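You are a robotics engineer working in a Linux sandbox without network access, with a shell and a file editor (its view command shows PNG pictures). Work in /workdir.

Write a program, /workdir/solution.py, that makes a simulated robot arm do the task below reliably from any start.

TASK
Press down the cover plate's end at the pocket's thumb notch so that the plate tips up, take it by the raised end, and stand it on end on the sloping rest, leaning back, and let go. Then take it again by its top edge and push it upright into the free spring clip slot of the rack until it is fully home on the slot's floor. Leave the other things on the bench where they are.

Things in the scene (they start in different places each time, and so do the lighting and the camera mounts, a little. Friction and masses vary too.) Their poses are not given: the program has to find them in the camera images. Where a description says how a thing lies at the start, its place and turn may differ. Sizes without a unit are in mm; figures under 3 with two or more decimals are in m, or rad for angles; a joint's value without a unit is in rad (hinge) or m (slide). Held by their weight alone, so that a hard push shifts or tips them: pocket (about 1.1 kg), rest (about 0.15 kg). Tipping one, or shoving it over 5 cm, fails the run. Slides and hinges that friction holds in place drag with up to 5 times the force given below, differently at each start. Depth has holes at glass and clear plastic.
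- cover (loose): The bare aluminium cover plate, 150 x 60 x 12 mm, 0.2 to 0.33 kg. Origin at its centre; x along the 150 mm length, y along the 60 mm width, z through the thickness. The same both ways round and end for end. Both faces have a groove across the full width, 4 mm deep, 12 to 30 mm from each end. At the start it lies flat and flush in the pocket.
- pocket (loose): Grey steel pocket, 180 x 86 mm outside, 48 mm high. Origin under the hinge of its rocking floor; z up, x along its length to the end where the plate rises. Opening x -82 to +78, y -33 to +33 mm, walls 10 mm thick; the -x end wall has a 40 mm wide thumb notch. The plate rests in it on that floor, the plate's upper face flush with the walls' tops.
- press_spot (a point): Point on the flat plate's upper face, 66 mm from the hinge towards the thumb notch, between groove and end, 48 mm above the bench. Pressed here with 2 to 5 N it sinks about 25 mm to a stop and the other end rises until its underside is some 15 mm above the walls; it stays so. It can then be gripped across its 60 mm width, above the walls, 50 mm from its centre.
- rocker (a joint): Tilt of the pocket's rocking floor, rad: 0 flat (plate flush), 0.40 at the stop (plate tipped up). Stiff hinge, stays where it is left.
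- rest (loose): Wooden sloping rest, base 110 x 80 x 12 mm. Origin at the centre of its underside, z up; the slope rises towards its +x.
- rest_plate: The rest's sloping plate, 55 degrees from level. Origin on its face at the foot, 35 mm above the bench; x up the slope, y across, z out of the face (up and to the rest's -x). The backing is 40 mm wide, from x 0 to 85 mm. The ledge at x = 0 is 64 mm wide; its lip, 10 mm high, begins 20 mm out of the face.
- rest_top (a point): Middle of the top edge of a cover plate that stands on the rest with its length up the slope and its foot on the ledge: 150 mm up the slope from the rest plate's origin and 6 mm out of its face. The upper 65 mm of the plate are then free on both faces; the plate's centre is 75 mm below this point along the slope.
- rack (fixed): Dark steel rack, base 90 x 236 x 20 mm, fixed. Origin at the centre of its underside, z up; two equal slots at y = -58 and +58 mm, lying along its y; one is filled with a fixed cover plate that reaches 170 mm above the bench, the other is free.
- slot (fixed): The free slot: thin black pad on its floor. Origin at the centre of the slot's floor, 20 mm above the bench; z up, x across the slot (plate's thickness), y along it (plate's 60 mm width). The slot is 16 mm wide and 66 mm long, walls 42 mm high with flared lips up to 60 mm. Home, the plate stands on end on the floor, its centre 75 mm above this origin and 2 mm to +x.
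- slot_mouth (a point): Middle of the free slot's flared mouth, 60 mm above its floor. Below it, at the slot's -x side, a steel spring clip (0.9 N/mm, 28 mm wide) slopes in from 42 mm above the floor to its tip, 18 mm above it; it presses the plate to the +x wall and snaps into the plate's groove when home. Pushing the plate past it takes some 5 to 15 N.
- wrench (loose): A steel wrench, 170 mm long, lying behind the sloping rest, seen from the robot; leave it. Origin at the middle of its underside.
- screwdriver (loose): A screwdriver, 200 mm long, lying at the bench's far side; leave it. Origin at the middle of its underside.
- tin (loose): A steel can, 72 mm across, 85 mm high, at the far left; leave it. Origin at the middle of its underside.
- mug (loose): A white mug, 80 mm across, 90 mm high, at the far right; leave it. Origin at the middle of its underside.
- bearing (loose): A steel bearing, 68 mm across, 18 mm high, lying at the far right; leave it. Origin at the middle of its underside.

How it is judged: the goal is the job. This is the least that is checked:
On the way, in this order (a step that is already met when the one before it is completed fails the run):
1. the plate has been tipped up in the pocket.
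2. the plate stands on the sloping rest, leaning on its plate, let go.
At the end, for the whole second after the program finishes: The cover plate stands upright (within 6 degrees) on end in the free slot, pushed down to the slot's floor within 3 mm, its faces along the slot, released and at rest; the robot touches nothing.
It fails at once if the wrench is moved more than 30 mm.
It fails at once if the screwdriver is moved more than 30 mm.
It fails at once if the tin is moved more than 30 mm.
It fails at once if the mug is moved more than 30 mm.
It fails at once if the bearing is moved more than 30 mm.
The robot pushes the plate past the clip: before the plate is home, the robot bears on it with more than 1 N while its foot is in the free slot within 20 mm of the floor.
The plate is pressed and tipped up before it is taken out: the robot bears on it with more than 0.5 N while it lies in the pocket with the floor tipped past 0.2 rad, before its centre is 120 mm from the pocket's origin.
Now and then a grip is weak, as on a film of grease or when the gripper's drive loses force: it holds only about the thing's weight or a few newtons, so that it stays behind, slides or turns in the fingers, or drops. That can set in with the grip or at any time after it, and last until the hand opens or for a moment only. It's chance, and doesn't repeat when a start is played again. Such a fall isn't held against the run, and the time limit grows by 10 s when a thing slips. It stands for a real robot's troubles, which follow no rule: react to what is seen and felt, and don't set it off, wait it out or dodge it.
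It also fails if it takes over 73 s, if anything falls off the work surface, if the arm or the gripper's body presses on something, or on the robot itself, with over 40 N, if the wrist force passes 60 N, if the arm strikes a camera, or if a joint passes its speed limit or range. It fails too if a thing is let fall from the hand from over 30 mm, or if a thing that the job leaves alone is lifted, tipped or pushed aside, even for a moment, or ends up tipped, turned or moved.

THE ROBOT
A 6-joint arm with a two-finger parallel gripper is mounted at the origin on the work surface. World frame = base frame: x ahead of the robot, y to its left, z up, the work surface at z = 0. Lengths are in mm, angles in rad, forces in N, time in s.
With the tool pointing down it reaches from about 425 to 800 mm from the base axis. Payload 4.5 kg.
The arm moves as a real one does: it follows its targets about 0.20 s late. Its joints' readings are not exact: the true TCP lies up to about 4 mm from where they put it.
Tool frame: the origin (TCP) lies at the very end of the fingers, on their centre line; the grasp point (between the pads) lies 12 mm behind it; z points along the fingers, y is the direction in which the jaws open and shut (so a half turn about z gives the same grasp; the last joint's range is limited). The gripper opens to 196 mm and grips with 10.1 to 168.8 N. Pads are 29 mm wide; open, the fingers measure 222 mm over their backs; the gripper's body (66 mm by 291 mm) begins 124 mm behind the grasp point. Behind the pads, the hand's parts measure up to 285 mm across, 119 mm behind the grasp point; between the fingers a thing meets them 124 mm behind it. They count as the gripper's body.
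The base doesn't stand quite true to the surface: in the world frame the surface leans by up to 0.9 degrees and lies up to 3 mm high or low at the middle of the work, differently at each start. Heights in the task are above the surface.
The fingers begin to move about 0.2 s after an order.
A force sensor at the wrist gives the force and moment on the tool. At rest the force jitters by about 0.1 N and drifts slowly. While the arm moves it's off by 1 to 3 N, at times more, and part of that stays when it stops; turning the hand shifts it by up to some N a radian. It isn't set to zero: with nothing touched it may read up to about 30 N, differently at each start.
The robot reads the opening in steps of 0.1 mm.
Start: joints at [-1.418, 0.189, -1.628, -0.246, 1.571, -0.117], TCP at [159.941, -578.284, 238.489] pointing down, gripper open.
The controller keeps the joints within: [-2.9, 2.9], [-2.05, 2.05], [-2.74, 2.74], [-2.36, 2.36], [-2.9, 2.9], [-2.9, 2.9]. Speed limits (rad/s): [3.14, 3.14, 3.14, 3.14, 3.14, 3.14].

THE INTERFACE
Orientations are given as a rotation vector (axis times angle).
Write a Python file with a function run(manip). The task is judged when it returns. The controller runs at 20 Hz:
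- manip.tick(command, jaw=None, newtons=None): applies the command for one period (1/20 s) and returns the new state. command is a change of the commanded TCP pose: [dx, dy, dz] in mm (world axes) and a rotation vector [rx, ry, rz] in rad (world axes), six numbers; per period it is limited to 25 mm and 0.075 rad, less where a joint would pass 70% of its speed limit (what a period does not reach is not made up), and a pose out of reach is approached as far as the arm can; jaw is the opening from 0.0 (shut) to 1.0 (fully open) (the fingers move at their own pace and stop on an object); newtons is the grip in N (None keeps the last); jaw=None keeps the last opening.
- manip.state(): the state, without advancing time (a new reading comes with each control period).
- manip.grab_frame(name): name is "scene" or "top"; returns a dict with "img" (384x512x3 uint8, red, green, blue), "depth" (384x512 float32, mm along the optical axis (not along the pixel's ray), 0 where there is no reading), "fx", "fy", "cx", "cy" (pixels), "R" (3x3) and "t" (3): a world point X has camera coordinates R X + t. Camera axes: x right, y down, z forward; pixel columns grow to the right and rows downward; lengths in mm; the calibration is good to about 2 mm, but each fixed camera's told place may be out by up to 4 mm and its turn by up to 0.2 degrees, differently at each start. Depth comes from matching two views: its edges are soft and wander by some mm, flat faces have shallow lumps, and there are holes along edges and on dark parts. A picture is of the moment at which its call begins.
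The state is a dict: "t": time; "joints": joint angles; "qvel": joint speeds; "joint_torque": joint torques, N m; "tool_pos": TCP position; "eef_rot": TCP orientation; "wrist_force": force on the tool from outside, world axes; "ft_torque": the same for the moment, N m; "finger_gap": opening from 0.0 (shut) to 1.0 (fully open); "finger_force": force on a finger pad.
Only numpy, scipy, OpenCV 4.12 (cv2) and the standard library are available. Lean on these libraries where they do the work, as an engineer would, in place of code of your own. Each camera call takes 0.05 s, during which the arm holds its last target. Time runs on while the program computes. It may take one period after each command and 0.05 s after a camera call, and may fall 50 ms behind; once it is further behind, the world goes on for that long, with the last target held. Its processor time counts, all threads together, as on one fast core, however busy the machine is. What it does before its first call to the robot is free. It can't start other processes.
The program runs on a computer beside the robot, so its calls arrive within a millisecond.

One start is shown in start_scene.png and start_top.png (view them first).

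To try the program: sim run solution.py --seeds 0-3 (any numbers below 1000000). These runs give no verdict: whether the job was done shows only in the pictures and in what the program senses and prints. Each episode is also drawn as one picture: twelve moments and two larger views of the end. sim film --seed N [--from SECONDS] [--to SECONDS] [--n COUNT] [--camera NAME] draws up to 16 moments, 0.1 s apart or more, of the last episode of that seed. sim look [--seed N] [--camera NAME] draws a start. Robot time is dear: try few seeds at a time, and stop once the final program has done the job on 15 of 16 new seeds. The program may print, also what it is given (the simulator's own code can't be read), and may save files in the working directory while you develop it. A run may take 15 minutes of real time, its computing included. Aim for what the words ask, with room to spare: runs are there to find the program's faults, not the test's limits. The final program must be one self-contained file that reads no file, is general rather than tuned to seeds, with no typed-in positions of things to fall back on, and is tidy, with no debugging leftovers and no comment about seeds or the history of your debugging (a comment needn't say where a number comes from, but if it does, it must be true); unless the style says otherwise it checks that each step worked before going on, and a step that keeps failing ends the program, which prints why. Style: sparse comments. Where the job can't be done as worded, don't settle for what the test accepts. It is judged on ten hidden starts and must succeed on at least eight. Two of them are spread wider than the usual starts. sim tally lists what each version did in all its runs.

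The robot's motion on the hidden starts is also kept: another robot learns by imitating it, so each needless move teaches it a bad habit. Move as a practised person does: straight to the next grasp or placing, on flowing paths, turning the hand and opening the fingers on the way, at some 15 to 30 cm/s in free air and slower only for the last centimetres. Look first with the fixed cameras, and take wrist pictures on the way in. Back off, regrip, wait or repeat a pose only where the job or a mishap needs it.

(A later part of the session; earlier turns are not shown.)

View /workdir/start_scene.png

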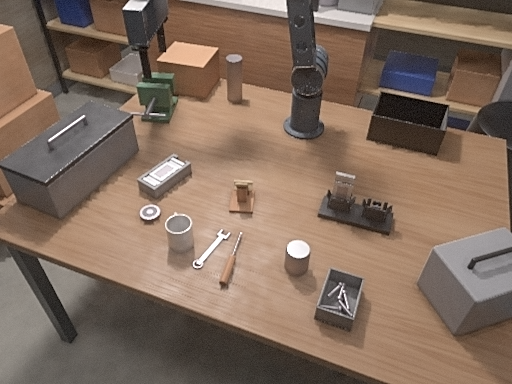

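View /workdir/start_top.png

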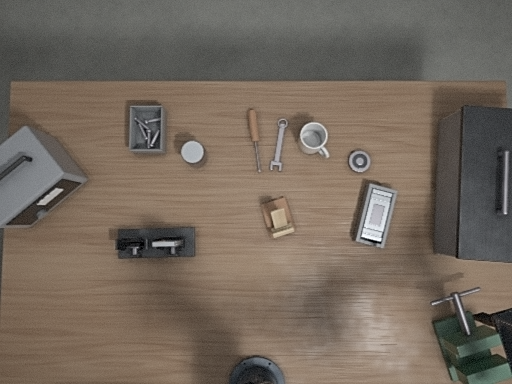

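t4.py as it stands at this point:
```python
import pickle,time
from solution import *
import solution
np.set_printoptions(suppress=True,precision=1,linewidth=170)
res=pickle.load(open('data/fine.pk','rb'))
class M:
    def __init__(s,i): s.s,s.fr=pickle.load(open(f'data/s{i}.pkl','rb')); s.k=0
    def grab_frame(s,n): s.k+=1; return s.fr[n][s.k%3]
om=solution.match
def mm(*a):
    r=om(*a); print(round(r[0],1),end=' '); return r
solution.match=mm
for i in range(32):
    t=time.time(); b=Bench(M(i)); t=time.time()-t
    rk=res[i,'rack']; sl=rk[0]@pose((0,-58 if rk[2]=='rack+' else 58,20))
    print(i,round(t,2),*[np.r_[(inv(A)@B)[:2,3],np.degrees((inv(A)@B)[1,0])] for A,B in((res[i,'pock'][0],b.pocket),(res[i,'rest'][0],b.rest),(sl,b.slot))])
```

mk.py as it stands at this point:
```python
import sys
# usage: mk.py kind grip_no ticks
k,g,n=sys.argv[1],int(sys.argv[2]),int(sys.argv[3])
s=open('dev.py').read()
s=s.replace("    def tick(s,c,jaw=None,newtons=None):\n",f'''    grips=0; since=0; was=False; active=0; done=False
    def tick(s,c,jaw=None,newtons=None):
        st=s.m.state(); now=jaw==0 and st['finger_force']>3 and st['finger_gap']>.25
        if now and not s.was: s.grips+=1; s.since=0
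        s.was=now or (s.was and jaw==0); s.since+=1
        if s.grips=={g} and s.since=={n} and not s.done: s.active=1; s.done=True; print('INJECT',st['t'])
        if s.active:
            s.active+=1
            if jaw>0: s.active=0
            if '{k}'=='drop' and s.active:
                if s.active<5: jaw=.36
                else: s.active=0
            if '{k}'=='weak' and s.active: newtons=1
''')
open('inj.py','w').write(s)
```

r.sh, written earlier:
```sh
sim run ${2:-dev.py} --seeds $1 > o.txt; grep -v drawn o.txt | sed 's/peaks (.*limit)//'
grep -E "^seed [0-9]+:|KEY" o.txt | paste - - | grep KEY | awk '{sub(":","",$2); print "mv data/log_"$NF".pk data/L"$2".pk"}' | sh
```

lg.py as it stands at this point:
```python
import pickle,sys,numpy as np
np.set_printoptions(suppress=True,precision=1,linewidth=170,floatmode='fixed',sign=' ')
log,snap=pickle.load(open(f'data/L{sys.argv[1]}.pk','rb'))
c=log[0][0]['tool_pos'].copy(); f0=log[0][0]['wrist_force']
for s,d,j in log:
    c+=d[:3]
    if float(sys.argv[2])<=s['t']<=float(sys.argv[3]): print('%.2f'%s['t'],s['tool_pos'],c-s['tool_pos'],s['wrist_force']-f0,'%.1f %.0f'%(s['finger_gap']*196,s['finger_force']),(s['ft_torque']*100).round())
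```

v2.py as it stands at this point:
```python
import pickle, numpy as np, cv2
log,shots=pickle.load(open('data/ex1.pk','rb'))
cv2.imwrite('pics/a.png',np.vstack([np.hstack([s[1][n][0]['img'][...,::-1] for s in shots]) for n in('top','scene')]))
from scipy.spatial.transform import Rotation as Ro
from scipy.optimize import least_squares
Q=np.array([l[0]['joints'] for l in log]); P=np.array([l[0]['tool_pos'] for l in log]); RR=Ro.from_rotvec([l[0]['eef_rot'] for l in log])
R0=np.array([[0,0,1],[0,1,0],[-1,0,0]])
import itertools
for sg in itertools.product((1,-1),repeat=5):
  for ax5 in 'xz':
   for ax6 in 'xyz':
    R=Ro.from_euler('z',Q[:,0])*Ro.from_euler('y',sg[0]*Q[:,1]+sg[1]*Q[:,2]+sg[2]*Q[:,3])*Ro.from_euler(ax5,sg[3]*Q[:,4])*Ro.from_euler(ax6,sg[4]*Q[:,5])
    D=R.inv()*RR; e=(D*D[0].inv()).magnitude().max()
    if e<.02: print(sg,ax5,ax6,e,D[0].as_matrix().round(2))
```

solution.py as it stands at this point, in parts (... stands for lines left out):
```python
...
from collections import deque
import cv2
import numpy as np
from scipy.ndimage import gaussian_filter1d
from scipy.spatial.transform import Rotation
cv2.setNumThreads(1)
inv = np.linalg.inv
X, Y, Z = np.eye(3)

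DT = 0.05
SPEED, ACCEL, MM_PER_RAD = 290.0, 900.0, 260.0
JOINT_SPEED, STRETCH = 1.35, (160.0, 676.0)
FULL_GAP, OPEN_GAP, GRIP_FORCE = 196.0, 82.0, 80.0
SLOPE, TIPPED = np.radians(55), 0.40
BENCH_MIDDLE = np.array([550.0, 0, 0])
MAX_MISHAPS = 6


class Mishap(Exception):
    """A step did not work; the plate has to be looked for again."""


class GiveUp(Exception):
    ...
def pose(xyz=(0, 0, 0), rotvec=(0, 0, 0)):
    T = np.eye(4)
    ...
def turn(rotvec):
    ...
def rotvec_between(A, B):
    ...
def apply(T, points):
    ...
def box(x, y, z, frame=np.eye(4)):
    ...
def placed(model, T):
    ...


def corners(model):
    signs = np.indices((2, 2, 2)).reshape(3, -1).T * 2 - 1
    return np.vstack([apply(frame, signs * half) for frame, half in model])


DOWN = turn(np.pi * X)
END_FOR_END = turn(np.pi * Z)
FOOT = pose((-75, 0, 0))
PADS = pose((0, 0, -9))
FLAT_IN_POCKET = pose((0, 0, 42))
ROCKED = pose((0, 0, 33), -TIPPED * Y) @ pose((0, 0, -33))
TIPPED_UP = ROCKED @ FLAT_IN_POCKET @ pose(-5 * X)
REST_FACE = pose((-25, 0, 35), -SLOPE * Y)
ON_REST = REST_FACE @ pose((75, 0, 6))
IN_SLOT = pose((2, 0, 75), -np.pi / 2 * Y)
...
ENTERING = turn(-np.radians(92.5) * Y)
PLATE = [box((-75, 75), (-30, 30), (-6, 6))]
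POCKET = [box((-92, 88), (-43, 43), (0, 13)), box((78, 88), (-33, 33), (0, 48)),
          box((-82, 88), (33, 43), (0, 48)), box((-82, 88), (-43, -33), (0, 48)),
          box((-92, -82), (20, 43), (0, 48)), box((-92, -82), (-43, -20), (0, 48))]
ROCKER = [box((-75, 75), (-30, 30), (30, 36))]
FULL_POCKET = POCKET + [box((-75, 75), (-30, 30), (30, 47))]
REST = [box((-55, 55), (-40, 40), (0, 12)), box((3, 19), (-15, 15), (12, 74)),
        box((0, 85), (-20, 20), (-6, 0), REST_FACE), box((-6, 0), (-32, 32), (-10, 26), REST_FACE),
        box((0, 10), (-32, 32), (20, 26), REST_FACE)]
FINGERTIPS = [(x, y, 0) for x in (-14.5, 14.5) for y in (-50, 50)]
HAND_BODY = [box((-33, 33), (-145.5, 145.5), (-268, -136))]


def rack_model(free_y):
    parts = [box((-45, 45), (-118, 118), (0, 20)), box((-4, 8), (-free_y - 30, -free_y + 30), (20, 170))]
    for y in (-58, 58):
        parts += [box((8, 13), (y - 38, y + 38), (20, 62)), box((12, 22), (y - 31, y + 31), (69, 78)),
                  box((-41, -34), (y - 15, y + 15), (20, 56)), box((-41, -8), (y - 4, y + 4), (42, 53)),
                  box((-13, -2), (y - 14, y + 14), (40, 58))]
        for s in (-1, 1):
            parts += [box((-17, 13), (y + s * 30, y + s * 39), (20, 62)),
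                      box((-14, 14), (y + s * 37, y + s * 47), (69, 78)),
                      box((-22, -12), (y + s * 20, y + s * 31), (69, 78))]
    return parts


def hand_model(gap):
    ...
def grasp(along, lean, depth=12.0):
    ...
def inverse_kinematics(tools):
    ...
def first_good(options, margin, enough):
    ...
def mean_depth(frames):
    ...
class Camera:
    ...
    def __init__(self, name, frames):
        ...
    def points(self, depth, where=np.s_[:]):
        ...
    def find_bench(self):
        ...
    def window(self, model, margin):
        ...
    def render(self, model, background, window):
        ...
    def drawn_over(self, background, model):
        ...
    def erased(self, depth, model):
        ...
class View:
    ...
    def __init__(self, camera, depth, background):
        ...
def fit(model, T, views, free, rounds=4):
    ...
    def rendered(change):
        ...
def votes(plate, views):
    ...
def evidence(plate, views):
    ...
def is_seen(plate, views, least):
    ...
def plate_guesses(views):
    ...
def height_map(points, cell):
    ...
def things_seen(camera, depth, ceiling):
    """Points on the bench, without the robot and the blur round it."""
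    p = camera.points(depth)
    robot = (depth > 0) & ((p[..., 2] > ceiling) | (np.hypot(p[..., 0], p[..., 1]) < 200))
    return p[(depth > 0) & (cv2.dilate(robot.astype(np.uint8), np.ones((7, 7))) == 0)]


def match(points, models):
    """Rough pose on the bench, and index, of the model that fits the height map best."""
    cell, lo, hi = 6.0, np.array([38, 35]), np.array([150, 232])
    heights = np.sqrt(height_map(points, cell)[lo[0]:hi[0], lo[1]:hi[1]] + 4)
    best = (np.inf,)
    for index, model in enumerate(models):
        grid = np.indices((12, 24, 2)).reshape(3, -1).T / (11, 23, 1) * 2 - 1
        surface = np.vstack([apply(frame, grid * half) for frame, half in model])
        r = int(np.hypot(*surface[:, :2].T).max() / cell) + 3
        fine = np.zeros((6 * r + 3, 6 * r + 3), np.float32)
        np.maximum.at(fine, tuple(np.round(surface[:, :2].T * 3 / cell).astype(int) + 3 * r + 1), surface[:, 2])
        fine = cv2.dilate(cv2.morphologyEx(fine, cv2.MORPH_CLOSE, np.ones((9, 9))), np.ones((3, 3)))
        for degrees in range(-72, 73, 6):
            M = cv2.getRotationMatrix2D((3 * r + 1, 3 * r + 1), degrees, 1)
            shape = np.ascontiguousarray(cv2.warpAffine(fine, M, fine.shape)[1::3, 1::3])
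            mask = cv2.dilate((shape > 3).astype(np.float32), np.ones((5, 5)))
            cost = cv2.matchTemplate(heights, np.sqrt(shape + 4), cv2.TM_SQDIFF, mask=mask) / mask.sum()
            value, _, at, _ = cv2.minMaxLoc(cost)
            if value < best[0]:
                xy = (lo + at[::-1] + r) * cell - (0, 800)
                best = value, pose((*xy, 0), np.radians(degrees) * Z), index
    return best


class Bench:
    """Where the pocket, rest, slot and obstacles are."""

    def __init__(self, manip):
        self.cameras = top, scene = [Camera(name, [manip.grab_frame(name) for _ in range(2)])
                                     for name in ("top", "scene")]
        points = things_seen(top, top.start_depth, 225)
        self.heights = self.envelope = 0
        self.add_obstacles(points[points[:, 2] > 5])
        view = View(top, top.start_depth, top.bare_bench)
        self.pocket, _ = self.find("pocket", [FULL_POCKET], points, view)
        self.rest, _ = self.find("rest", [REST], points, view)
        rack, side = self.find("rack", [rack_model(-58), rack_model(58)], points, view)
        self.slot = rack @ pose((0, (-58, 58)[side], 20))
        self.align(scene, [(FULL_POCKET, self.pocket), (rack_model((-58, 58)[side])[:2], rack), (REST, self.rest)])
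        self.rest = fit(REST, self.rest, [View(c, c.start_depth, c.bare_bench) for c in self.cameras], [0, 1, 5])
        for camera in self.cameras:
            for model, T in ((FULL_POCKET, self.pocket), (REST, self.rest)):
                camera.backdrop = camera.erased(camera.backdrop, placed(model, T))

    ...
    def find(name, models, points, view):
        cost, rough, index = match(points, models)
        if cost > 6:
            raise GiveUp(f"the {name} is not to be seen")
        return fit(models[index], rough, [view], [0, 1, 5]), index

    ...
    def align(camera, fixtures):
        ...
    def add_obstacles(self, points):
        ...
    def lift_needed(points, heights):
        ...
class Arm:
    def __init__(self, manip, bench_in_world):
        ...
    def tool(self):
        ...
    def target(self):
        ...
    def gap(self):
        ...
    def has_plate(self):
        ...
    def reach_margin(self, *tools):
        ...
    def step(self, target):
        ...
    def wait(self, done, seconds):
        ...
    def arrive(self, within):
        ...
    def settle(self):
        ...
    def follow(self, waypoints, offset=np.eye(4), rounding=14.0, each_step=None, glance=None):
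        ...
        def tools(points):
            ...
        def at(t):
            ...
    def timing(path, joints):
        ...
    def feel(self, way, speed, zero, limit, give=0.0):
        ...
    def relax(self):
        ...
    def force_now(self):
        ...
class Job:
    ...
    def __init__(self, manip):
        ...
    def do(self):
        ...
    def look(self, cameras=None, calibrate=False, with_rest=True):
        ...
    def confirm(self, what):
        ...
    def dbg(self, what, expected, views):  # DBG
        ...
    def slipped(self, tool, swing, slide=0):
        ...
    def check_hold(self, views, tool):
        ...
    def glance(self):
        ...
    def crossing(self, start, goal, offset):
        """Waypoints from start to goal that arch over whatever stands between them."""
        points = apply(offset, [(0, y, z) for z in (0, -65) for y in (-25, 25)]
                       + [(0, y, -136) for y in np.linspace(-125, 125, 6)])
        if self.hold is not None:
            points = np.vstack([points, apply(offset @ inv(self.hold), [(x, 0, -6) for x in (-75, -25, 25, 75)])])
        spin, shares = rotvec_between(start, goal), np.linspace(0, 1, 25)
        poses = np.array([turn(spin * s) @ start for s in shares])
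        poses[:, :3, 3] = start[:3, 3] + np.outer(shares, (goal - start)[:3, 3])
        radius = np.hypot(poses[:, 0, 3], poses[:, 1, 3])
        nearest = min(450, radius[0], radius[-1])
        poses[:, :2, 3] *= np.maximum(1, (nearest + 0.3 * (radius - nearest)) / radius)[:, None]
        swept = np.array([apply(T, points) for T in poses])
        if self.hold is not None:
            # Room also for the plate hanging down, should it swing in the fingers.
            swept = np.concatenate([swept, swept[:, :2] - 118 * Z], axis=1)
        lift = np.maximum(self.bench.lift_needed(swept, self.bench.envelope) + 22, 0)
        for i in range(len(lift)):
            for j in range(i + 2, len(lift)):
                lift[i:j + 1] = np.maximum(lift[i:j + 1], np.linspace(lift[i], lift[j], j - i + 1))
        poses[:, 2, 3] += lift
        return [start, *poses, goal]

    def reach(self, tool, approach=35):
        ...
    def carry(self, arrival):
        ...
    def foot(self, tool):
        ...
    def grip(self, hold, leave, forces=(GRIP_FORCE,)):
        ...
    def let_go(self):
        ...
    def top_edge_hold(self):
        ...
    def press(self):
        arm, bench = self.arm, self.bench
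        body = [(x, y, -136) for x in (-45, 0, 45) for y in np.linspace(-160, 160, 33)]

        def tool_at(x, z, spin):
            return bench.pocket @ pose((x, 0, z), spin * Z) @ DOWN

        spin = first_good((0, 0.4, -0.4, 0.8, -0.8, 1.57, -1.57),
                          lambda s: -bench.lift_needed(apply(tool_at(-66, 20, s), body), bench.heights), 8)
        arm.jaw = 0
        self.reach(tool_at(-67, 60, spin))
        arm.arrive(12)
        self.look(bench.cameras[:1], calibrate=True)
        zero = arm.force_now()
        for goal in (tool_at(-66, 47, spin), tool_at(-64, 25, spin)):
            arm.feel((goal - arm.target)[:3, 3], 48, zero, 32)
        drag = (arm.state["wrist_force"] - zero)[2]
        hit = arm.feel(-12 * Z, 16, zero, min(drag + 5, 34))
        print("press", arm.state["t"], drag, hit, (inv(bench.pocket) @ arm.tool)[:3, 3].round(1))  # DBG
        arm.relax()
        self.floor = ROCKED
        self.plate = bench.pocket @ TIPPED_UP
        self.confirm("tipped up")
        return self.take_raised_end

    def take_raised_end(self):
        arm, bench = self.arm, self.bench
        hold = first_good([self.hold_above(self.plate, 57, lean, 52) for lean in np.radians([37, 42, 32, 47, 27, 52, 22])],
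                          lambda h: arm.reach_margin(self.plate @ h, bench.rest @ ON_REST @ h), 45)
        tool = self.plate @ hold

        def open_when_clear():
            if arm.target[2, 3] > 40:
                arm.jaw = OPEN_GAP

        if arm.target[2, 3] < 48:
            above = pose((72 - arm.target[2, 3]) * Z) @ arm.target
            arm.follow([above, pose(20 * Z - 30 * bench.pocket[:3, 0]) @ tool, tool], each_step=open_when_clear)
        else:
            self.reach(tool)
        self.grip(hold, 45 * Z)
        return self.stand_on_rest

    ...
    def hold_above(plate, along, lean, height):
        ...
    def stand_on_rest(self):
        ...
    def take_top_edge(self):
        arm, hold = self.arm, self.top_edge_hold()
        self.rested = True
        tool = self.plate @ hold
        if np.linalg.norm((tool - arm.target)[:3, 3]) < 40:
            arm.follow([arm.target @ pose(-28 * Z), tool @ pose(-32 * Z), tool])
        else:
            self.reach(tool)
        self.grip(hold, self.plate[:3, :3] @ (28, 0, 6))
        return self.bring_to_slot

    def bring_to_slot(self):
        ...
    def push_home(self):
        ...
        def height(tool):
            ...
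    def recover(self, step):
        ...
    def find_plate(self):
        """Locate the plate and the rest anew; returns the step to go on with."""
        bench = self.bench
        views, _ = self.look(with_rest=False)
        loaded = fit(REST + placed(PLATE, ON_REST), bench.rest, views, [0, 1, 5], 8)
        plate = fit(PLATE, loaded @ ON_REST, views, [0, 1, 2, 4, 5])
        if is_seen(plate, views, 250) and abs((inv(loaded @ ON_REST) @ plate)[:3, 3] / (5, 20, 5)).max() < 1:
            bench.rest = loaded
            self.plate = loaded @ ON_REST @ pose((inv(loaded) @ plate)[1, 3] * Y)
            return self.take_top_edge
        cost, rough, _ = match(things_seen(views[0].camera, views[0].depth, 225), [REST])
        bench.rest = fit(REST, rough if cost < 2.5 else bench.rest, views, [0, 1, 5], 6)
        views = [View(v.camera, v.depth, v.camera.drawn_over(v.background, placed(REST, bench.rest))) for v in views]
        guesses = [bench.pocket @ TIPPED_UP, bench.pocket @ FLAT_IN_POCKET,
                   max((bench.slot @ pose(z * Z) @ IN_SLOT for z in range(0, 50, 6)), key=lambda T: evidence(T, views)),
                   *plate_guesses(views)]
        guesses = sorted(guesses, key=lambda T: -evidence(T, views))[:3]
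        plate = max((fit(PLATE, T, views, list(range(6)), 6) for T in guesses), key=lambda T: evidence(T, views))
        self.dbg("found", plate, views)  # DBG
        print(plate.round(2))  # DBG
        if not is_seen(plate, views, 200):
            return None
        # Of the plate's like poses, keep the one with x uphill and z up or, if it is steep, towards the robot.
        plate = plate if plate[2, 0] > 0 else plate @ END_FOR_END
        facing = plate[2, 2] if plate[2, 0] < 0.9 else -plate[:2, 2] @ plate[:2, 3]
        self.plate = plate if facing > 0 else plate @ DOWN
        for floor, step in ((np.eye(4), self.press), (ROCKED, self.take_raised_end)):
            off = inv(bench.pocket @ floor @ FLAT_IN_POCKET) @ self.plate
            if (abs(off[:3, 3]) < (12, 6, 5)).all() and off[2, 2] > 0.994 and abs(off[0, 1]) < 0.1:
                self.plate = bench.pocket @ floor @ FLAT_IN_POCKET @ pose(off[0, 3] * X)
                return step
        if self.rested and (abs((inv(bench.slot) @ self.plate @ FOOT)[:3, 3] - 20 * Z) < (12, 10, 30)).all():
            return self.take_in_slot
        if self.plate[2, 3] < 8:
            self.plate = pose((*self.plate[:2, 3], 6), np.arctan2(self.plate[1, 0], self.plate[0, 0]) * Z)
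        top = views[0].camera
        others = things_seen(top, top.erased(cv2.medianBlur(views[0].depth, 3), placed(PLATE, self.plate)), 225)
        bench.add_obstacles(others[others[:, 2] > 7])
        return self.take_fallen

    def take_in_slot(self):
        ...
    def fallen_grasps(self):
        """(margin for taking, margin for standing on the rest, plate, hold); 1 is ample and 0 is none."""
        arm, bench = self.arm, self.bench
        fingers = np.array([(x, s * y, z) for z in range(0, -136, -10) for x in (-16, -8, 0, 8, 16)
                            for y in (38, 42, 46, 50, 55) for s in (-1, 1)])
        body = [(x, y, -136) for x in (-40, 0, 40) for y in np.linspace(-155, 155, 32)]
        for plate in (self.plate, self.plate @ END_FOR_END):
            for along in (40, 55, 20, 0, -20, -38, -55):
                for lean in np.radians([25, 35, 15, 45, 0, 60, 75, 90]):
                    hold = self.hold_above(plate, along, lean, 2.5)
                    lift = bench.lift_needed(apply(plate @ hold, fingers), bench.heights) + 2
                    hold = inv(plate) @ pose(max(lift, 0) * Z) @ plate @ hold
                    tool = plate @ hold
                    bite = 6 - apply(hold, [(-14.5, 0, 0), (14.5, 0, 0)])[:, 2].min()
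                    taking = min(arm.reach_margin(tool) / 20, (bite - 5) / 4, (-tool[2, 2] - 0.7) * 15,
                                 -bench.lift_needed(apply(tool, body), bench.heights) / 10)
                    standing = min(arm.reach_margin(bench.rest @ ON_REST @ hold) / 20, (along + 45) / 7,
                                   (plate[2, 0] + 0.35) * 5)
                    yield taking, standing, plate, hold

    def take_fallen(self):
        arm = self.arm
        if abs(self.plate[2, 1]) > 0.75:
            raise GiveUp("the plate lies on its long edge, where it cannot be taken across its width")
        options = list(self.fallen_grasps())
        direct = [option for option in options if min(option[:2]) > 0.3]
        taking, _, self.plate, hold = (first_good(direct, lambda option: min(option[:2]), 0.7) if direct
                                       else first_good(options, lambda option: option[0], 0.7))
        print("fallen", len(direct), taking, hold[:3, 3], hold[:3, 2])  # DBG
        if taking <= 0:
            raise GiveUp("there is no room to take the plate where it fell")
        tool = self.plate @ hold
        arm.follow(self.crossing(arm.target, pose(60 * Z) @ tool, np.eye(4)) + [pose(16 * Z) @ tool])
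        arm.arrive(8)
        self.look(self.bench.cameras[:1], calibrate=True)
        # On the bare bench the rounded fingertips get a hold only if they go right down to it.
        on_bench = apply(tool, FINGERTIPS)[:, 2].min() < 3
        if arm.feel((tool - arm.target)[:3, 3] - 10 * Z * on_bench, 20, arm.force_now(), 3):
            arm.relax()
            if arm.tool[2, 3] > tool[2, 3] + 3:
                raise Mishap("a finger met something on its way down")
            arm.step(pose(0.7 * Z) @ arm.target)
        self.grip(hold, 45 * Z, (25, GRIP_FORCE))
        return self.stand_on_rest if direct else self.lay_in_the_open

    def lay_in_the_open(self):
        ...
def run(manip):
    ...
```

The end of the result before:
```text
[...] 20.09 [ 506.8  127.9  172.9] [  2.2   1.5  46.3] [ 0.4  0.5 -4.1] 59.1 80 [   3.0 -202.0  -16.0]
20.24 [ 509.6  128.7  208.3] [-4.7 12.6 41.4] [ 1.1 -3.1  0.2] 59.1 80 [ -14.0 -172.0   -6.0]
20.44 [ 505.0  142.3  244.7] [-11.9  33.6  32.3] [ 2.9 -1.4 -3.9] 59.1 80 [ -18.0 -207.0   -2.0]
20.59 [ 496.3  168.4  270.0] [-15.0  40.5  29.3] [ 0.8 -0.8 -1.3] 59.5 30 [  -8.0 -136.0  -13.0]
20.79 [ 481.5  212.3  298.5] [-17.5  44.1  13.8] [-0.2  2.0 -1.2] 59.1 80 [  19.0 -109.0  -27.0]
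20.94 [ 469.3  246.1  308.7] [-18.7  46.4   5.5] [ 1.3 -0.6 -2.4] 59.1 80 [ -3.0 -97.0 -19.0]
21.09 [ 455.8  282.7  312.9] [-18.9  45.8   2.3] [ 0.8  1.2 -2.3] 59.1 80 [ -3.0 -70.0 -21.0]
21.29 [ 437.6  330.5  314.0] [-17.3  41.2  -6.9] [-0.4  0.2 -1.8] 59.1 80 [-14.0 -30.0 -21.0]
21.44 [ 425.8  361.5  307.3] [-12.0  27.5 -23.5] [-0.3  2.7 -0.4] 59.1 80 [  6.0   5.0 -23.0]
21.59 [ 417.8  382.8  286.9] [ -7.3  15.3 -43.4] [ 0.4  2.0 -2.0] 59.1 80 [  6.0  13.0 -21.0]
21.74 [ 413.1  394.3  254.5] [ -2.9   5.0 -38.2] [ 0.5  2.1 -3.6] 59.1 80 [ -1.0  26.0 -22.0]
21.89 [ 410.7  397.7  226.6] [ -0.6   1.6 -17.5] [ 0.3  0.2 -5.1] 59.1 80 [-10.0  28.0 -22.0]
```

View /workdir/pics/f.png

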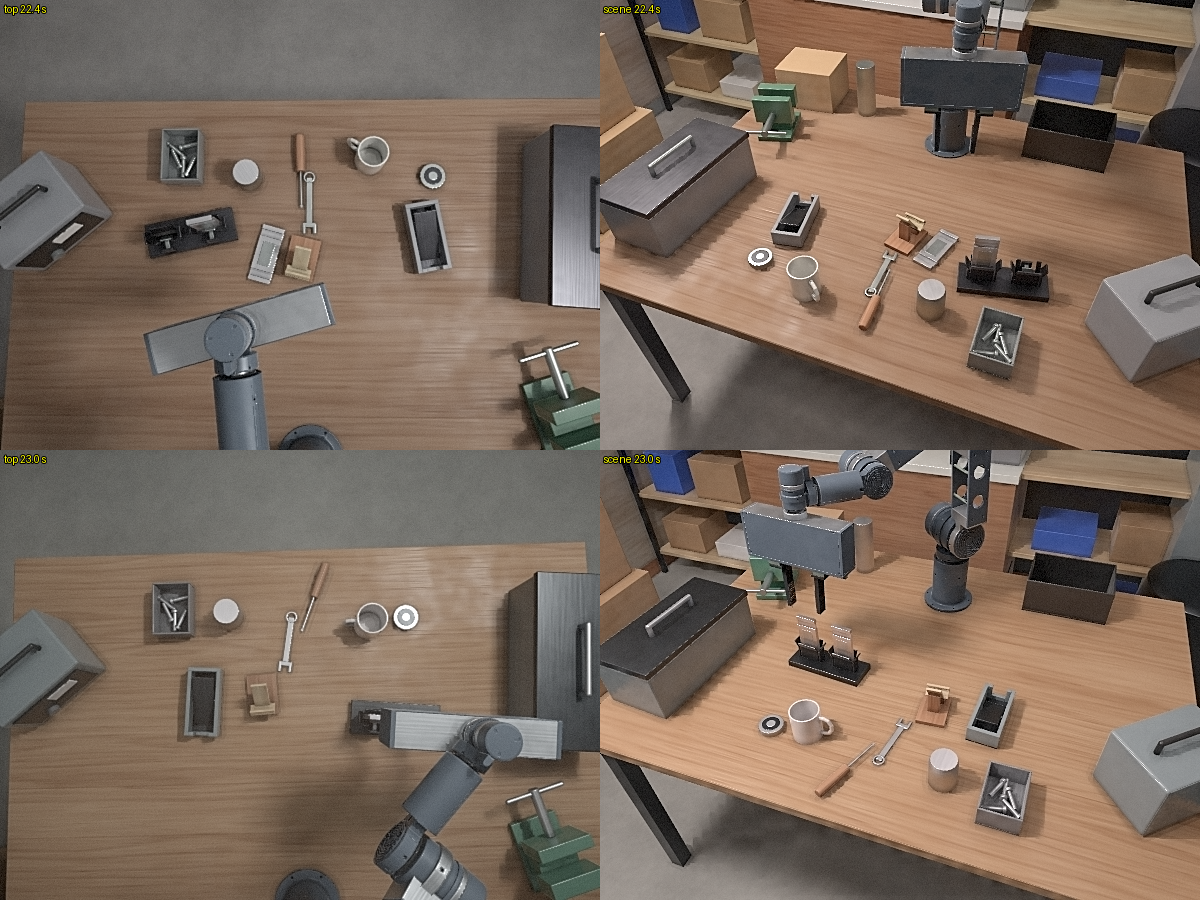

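```bash
cd /workdir; python3 - <<'E'
s=open('solution.py').read()
def rep(a,b,n=1):
    global s
    assert s.count(a)>=1,a
    s=s.replace(a,b)
rep("y in (38, 42, 46, 50, 55)","y in (38, 43, 48)")
rep("FULL_GAP, OPEN_GAP, GRIP_FORCE = 196.0, 82.0, 80.0","FULL_GAP, OPEN_GAP, TIGHT_GAP, GRIP_FORCE = 196.0, 82.0, 72.0, 80.0")
rep("(40, 55, 20, 0, -20, -38, -55)","(40, 55, 20, 0, -20, -38, 66, -55, -66)")
rep('''        tool = self.plate @ hold
        arm.follow(self.crossing(arm.target, pose(60''','''        tool, arm.jaw = self.plate @ hold, TIGHT_GAP
        arm.follow(self.crossing(arm.target, pose(60''')
rep("[:, 2].min() < 3\n","[:, 2].min() < 9\n")
rep("- 10 * Z * on_bench","- 15 * Z * on_bench")
rep("* on_bench, 20,","* on_bench, 18,")
rep("pose(0.7 * Z)","pose(1.0 * Z)")
a=s.index("def match("); b=s.index("class Bench:")
s=s[:a]+'''def match(points, model):
    """Cost and rough pose of the best match of a model to the height map, facing within 90 degrees of +x."""
    cell = 6.0
    heights = np.sqrt(height_map(points, cell) + 4)
    grid = np.indices((12, 24, 2)).reshape(3, -1).T / (11, 23, 1) * 2 - 1
    surface = np.vstack([apply(frame, grid * half) for frame, half in model])
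    r = int(np.hypot(*surface[:, :2].T).max() / cell) + 3
    fine = np.zeros((6 * r + 3, 6 * r + 3), np.float32)
    np.maximum.at(fine, tuple(np.round(surface[:, :2].T * 3 / cell).astype(int) + 3 * r + 1), surface[:, 2])
    fine = cv2.dilate(cv2.morphologyEx(fine, cv2.MORPH_CLOSE, np.ones((9, 9))), np.ones((3, 3)))

    def search(degrees, lo, hi):
        M = cv2.getRotationMatrix2D((3 * r + 1, 3 * r + 1), degrees, 1)
        shape = np.ascontiguousarray(cv2.warpAffine(fine, M, fine.shape)[1::3, 1::3])
        mask = cv2.dilate((shape > 3).astype(np.float32), np.ones((5, 5)))
        area = heights[lo[0] - r:hi[0] + r + 1, lo[1] - r:hi[1] + r + 1]
        cost, _, at, _ = cv2.minMaxLoc(cv2.matchTemplate(area, np.sqrt(shape + 4), cv2.TM_SQDIFF, mask=mask))
        return cost / mask.sum(), degrees, np.add(lo, at[::-1])

    lo, hi = (np.array([(280, -560), (810, 560)]) + (0, 800)).astype(int) // int(cell)
    _, degrees, at = min(search(d, lo, hi) for d in range(-90, 91, 12))
    cost, degrees, at = min(search(degrees + d, at - 2, at + 2) for d in range(-8, 9, 2))
    return cost, pose((*(at * cell - (0, 800)), 0), np.radians(degrees) * Z)


'''+s[b:]
rep('''        cost, rough, index = match(points, models)
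        if cost > 6:
            raise GiveUp(f"the {name} is not to be seen")
''','''        matches = [match(points, model) for model in models]
        index = int(np.argmin([cost for cost, _ in matches]))
        cost, rough = matches[index]
        if cost > 5:
            raise GiveUp(f"the {name} is not to be seen")
''')
rep("cost, rough, _ = match(things_seen(views[0].camera, views[0].depth, 225), [REST])","cost, rough = match(things_seen(views[0].camera, views[0].depth, 225), REST)")
open('solution.py','w').write(s)
E
OMP_NUM_THREADS=1 python3 t4.py; python3 mk.py drop 2 22; sh r.sh 16 inj.py| grep -v "^    hold"
cat > sp.py <<'E'
import pickle,sys,numpy as np,cv2
log,snap=pickle.load(open(f'data/L{sys.argv[1]}.pk','rb'))
t=np.array([l[0]['t'] for l in log]); P=np.array([l[0]['tool_pos'] for l in log]); v=np.linalg.norm(np.diff(P,axis=0),axis=1)/np.diff(t)
im=np.full((800,1500,3),255,np.uint8); k=1500/t[-1]
for y in(0,100,200,300): cv2.line(im,(0,390-y),(1500,390-y),(220,220,220))
for x in range(int(t[-1])+1): cv2.putText(im,str(x),(int(x*k),402),0,.4,(0,0,0))
cv2.polylines(im,[np.c_[t[1:]*k,390-v].astype(np.int32)],False,(200,0,0)); cv2.polylines(im,[np.c_[t*k,390-P[:,2]].astype(np.int32)],False,(0,150,0))
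cv2.polylines(im,[np.c_[750-P[:,1],790-P[:,2]].astype(np.int32)],False,(0,0,0))
cv2.imwrite('pics/a.png',im)
E
python3 sp.py 22
```

View /workdir/pics/a.png

```text
0.8 0.8 3.5 1.5 0 1.16 [-0.4 -1.9 -0.2] [-1.7  0.7  0.2] [0.1 1.9 0. ]
1.0 0.8 1.7 3.6 1 1.01 [ 0.4  0.9 -0.1] [-0.4 -0.   0.2] [-0.7 -1.  -0.2]
1.2 0.6 2.0 3.9 2 1.04 [-0.1  0.2  0.1] [ 1.7 -0.3  1.8] [ 0.1  0.5 -0.1]
1.0 0.8 3.9 2.2 3 1.0 [ 0.2 -2.5 -0.2] [-0.1  0.1  1.4] [-1.7  2.4  0.2]
1.2 0.8 2.4 4.1 4 1.01 [ 0.  -2.1 -0.1] [ 0.6 -0.7  1.3] [-1.4  1.1 -0.4]
1.3 0.5 3.6 1.7 5 0.97 [-0.5 -0.3 -0.2] [-0.2  0.2  0.2] [-0.6  0.1  0.2]
1.1 0.9 1.8 3.8 6 1.01 [-1.8 -2.3  0.3] [0.3 0.1 0.8] [-1.6  2.1 -0.4]
0.9 0.6 3.9 2.0 7 1.04 [ 1.2 -1.8 -0.2] [ 0.  -0.4  0. ] [ 0.5  1.7 -0. ]
1.1 1.0 4.1 1.9 8 1.04 [-0.4 -1.  -0.2] [-0.1  0.3  0. ] [-0.7  1.6  0.1]
0.8 0.6 2.1 4.0 9 1.04 [-0.2  0.3 -0.1] [ 0.7 -1.3 -0.9] [-0.1 -0.3  0.2]
1.2 1.5 1.4 3.1 10 0.98 [-0.6 -2.5  0.2] [-0.2 -0.2  0.7] [-0.1  1.3 -0.2]
0.8 0.6 1.7 3.6 11 0.98 [-1.   0.7 -0. ] [0.6 0.3 1.1] [ 0.1 -0.4 -0.2]
1.1 0.5 3.3 1.3 12 1.0 [-0.7 -1.6 -0.2] [ 1.8 -0.6  0.3] [-0.1  1.2  0.4]
1.3 0.7 2.9 1.2 13 1.1 [0.1 1.6 0. ] [-0.3 -0.6  1.2] [-0.4 -1.1  0.3]
1.3 0.8 3.4 1.7 14 1.05 [-0.2 -0.9 -0. ] [-0.4  0.5  0.4] [-0.2  0.5  0.1]
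1.0 0.8 1.5 3.2 15 1.0 [ 0.2  0.5 -0.2] [ 0.2 -0.7  1.1] [-0.7 -0.4 -0.2]
1.3 0.8 4.3 2.5 16 1.0 [-0.2  1.4  0.1] [-0.8 -0.3  0.7] [-1.1 -1.   0.3]
1.0 0.7 3.5 1.7 17 1.03 [-0.1  0.5  0. ] [-0.3 -0.5  1. ] [-0.2 -0.6 -0.1]
1.0 0.9 1.9 3.9 18 0.99 [ 0.7 -2.1  0.1] [ 1.1  0.5 -0.5] [ 0.1  2.  -0.2]
1.0 0.6 1.4 3.4 19 0.99 [ 1.1 -1.6 -0.1] [-0.  -0.5  0.2] [0.2 1.2 0. ]
1.2 0.9 3.3 1.5 20 1.07 [-0.2 -0.3  0.3] [ 0.7 -0.4 -0.7] [-0.8 -0.4  0.4]
0.9 0.7 3.5 1.7 21 1.1 [-0.9 -2.  -0.1] [ 0.8  0.1 -1.1] [-0.4  3.4  0.3]
0.8 1.1 1.6 3.4 22 1.27 [-0.1  0.   0.2] [-0.2  0.2 -0. ] [-0.1  0.4  0.1]
1.3 0.8 1.7 3.6 23 1.27 [-0.7  1.6  0. ] [ 0.3  0.  -0.4] [-0.6 -1.2 -0.2]
1.0 0.8 3.5 2.0 24 1.34 [-0.4 -1.9 -0. ] [ 0.  -1.  -0.2] [-0.2  1.7  0.1]
0.9 1.2 3.6 1.5 25 1.1 [-0.1 -1.3  0. ] [0.1 0.4 0.3] [-0.1  0.5  0.2]
1.2 0.6 2.3 4.1 26 1.07 [-0.3  0.  -0.2] [-0.1  0.2  0.6] [-0.4  0.3 -0.2]
0.8 1.0 3.2 1.6 27 1.19 [ 0.8 -0.5  0.1] [ 0.2  0.4 -0.9] [-1.   1.1 -0. ]
0.9 1.1 3.6 1.5 28 1.17 [-0.6 -0.6  0. ] [-0.5 -0.3 -0.4] [-0.5  0.4  0.3]
1.1 0.7 1.6 3.5 29 1.24 [0.1 0.3 0.1] [ 0.  -0.5  0.2] [-0.5 -0.  -0.2]
1.1 0.5 3.8 2.1 30 1.15 [-0.7  1.3  0.6] [ 0.3 -0.3 -0.3] [ 0.5 -0.9  0. ]
1.1 0.5 2.0 3.6 31 1.14 [-0.9 -2.7  0.1] [0.5 0.5 0.5] [-0.2  3.3 -0.4]
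seed 16: stopped at 26.39 s: the arm or the gripper's body pressed on something with over 40 N (gripper body/arm wrist3 on stored_c2) (26.39 s, 0.93 s of it while the program computed)
  : {'wrist_N': 41.21, 'joint_speed': 0.43}
  printed:
    calib 2.925 [-4.7 -1.7  0.8]
    press 4.425 10.052697315836067 True [-63.6  -1.9  20.4]
    tipped up 4.53 633 68
    calib 8.975 [ 0.2 -0.8 -1. ]
    swing 1.5868983112462043
    rest 9.725 True [ 0.4 -0.1  6.8]
    on the rest 10.12 150 4
    INJECT 13.625
    13.9 s: the plate slipped out of the fingers.
    found 15.68 707 64
    [[ -0.9  -0.3  -0.  422.1]
     [  0.3  -0.9   0.  252.6]
     [ -0.   -0.    1.    4.7]
     [  0.    0.    0.    1. ]]
    fallen 8 1.0915181518472363 [34.9 -0.   2.8] [-0.4 -0.  -0.9]
    calib 17.625 [ 0.4  0.1 -0.2]
    17.8 s: a finger met something on its way down.
    found 19.88 662 67
    [[ -0.9  -0.3  -0.  422.8]
     [  0.3  -0.9   0.  251.8]
     [ -0.    0.    1.    4.8]
     [  0.    0.    0.    1. ]]
    fallen 8 1.0915181518472363 [34.9 -0.   2.8] [-0.4 -0.  -0.9]
    calib 21.9083 [ 0.   0.6 -0.1]
    22.1 s: a finger met something on its way down.
    found 24.16 707 47
    [[ -0.9  -0.3  -0.  421. ]
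     [  0.3  -0.9  -0.  252.6]
     [ -0.   -0.    1.    5. ]
     [  0.    0.    0.    1. ]]
    fallen 11 1.0915181518472363 [34.9  0.   2.8] [-0.4 -0.  -0.9]
    calib 26.3333 [ 0.1 -0.   0. ]
    Traceback (most recent call last):
      File "/workdir/inj.py", line 27, in run
        try: G['run'](p)
             ~~~~~~~~^^^
      File "solution.py", line 913, in run
        Job(manip).do()
        ~~~~~~~~~~~~~^^
      File "solution.py", line 515, in do
        step = step()
      File "solution.py", line 885, in take_fallen
        arm.relax()
        ~~~~~~~~~^^
      File "solution.py", line 489, in relax
        self.step(pose((self.tool - self.target)[:3, 3]) @ self.target)
        ~~~~~~~~~^^^^^^^^^^^^^^^^^^^^^^^^^^^^^^^^^^^^^^^^^^^^^^^^^^^^^^
      File "solution.py", line 401, in step
        self.state = self.manip.tick(np.r_[shift, spin] * share, jaw=self.jaw / FULL_GAP, newtons=self.newtons)
                     ~~~~~~~~~~~~~~~^^^^^^^^^^^^^^^^^^^^^^^^^^^^^^^^^^^^^^^^^^^^^^^^^^^^^^^^^^^^^^^^^^^^^^^^^^^
      File "/workdir/inj.py", line 23, in tick
        st=s.m.tick(c,jaw=jaw,newtons=newtons); s.log.append((st,np.array(c),jaw)); return st
    Over: ended
    
    drift [ 1.1 -1.7 -7. ]
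    KEY 00238111
1 run
```

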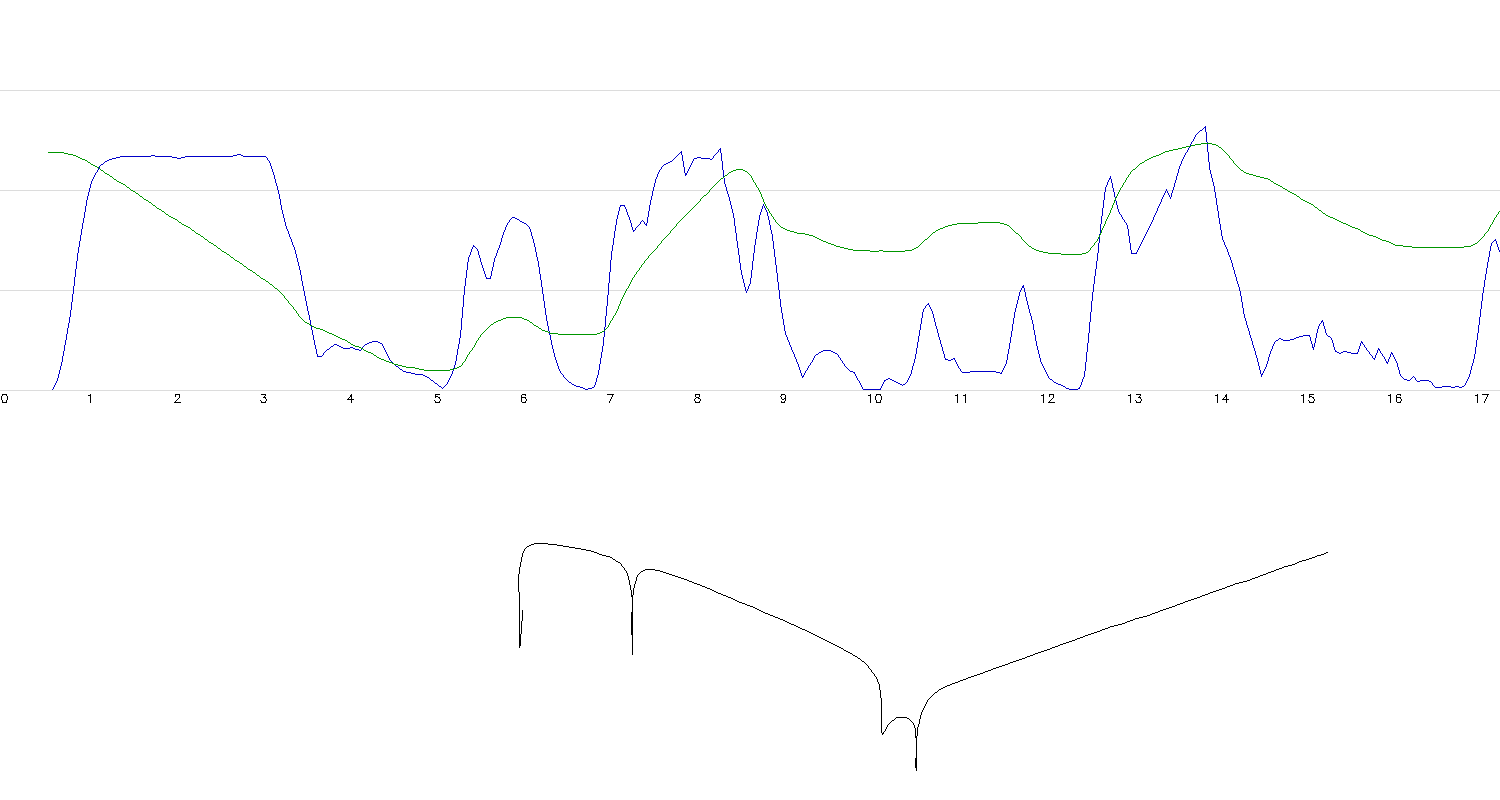

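```bash
cd /workdir; python3 - <<'E'
s=open('solution.py').read()
def rep(a,b,n=1):
    global s
    assert s.count(a)>=1,a
    s=s.replace(a,b)
rep('''DOWN = turn(np.pi * X)
''','''def fill(model, spacing, grown=0.0):
    """A grid of points through the boxes, their faces included."""
    points = []
    for frame, half in model:
        axes = [np.linspace(-h, h, int(2 * h / d) + 2) for h, d in zip(half + grown, spacing)]
        points.append(apply(frame, np.stack(np.meshgrid(*axes), -1).reshape(-1, 3)))
    return np.vstack(points)


DOWN = turn(np.pi * X)
''')
rep('''    grid = np.indices((12, 24, 2)).reshape(3, -1).T / (11, 23, 1) * 2 - 1
    surface = np.vstack([apply(frame, grid * half) for frame, half in model])
''','''    surface = fill(model, (2, 3, 200))
''')
rep("cv2.MORPH_CLOSE, np.ones((9, 9))","cv2.MORPH_CLOSE, np.ones((5, 5))")
rep('''(-268, -136))]
''','''(-268, -136))]
HAND_ROOM = fill(HAND_BODY, (8, 10, 30), np.array([8, 8, 0]))
''')
rep('''        body = [(x, y, -136) for x in (-45, 0, 45) for y in np.linspace(-160, 160, 33)]
''','')
rep('''        body = [(x, y, -136) for x in (-40, 0, 40) for y in np.linspace(-155, 155, 32)]
''','')
rep("20, s), body)","20, s), HAND_ROOM)")
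rep("-bench.lift_needed(apply(tool, body), bench.heights) / 10","-bench.lift_needed(apply(tool, HAND_ROOM), bench.heights) / 10 - 0.8")
rep("[(0, y, -136) for y in np.linspace(-125, 125, 6)]","[(x, y, -136) for x in (-20, 20) for y in np.linspace(-125, 125, 6)]")
rep('''        self.heights = self.envelope = 0
        self.add_obstacles(points[points[:, 2] > 5])
''','')
rep('''        self.slot = rack @ pose((0, (-58, 58)[side], 20))
        self.align(scene, [(FULL_POCKET, self.pocket), (rack_model((-58, 58)[side])[:2], rack), (REST, self.rest)])
''','''        self.slot = rack @ pose((0, SLOTS[side], 20))
        base_and_stored = rack_model(SLOTS[side])[:2]
        self.heights = self.envelope = 0
        self.add_obstacles(np.vstack([points[points[:, 2] > 5], apply(rack, fill(base_and_stored, (4, 4, 200)))]))
        self.align(scene, [(FULL_POCKET, self.pocket), (base_and_stored, rack), (REST, self.rest)])
''')
rep("[rack_model(-58), rack_model(58)]","[rack_model(y) for y in SLOTS]")
rep("for y in (-58, 58):","for y in SLOTS:")
rep("MAX_MISHAPS = 6","SLOTS = (-58, 58)\nMAX_MISHAPS = 6")
open('solution.py','w').write(s)
E
OMP_NUM_THREADS=1 python3 t4.py | cut -c1-110 | awk 'NR%3==0'; python3 mk.py drop 2 22; sh r.sh 16 inj.py| grep -v "^    hold"; wc solution.py; grep -n "^def \|^class \|    def " solution.py | awk '{print $2,$3}' | sort | uniq -d
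```

```text
1.2 0.7 2.0 4.1 2 0.89 [-0.1  0.2  0.1] [ 1.7 -0.3  1.8] [ 0.1  0.5 -0.1]
1.3 0.7 3.9 1.7 5 0.93 [-0.5 -0.3 -0.2] [-0.2  0.2  0.2] [-0.6  0.1  0.2]
1.1 1.1 4.3 1.9 8 0.94 [-0.4 -1.  -0.2] [-0.1  0.3  0. ] [-0.7  1.6  0.1]
0.8 0.7 1.7 3.8 11 1.14 [-1.   0.7 -0. ] [0.6 0.3 1.1] [ 0.1 -0.4 -0.2]
1.3 0.9 3.7 1.7 14 1.06 [-0.2 -0.9 -0. ] [-0.4  0.5  0.4] [-0.2  0.5  0.1]
1.0 0.8 3.7 1.7 17 0.8 [-0.1  0.5  0. ] [-0.3 -0.5  1. ] [-0.2 -0.6 -0.1]
1.2 1.0 3.6 1.5 20 0.92 [-0.2 -0.3  0.3] [ 0.7 -0.4 -0.7] [-0.8 -0.4  0.4]
1.3 1.0 1.7 3.7 23 0.99 [-0.7  1.6  0. ] [ 0.3  0.  -0.4] [-0.6 -1.2 -0.2]
1.2 0.7 2.2 4.3 26 0.76 [-0.3  0.  -0.2] [-0.1  0.2  0.6] [-0.4  0.3 -0.2]
1.1 0.8 1.6 3.7 29 0.73 [0.1 0.3 0.1] [ 0.  -0.5  0.2] [-0.5 -0.  -0.2]
seed 16: ran (33.01 s, 0.41 s of it while the program computed)
  : {'wrist_N': 24.59, 'joint_speed': 0.46}
  printed:
    calib 2.95 [-4.7 -1.9  0.7]
    press 4.45 10.364849516948821 True [-63.6  -1.8  20.4]
    tipped up 4.55 646 56
    calib 9.0 [ 0.2 -0.6 -1.1]
    swing 2.412519317492292
    rest 9.75 True [ 0.3 -0.1  6.8]
    on the rest 10.15 146 4
    INJECT 13.65
    13.9 s: the plate slipped out of the fingers.
    found 15.7 987 110
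    [[  1.    0.    0.  511.2]
     [ -0.    1.    0.  121.8]
     [ -0.   -0.    1.    4.6]
     [  0.    0.    0.    1. ]]
    fallen 1 1.0349088363683565 [59.1  0.   5.2] [-0.6 -0.  -0.8]
    calib 17.8083 [-0.2 -1.5 -0.1]
    calib 22.3083 [0.  1.3 0.2]
    swing 1.1494991632502418
    rest 23.2083 True [-0.7 -0.3  6.5]
    on the rest 23.61 174 17
    calib 28.7583 [ 0.5  0.6 -0.2]
    swing -0.46677038115677755
    slot 30.7583 True [ 3.6 -0.3  0.7]
    in the slot 31.66 478 6
    The plate is home.
    drift [-1.5  0.5 17.3]
    KEY 00238111
1 run
  925  5292 43720 solution.py
def __init__(self,
```

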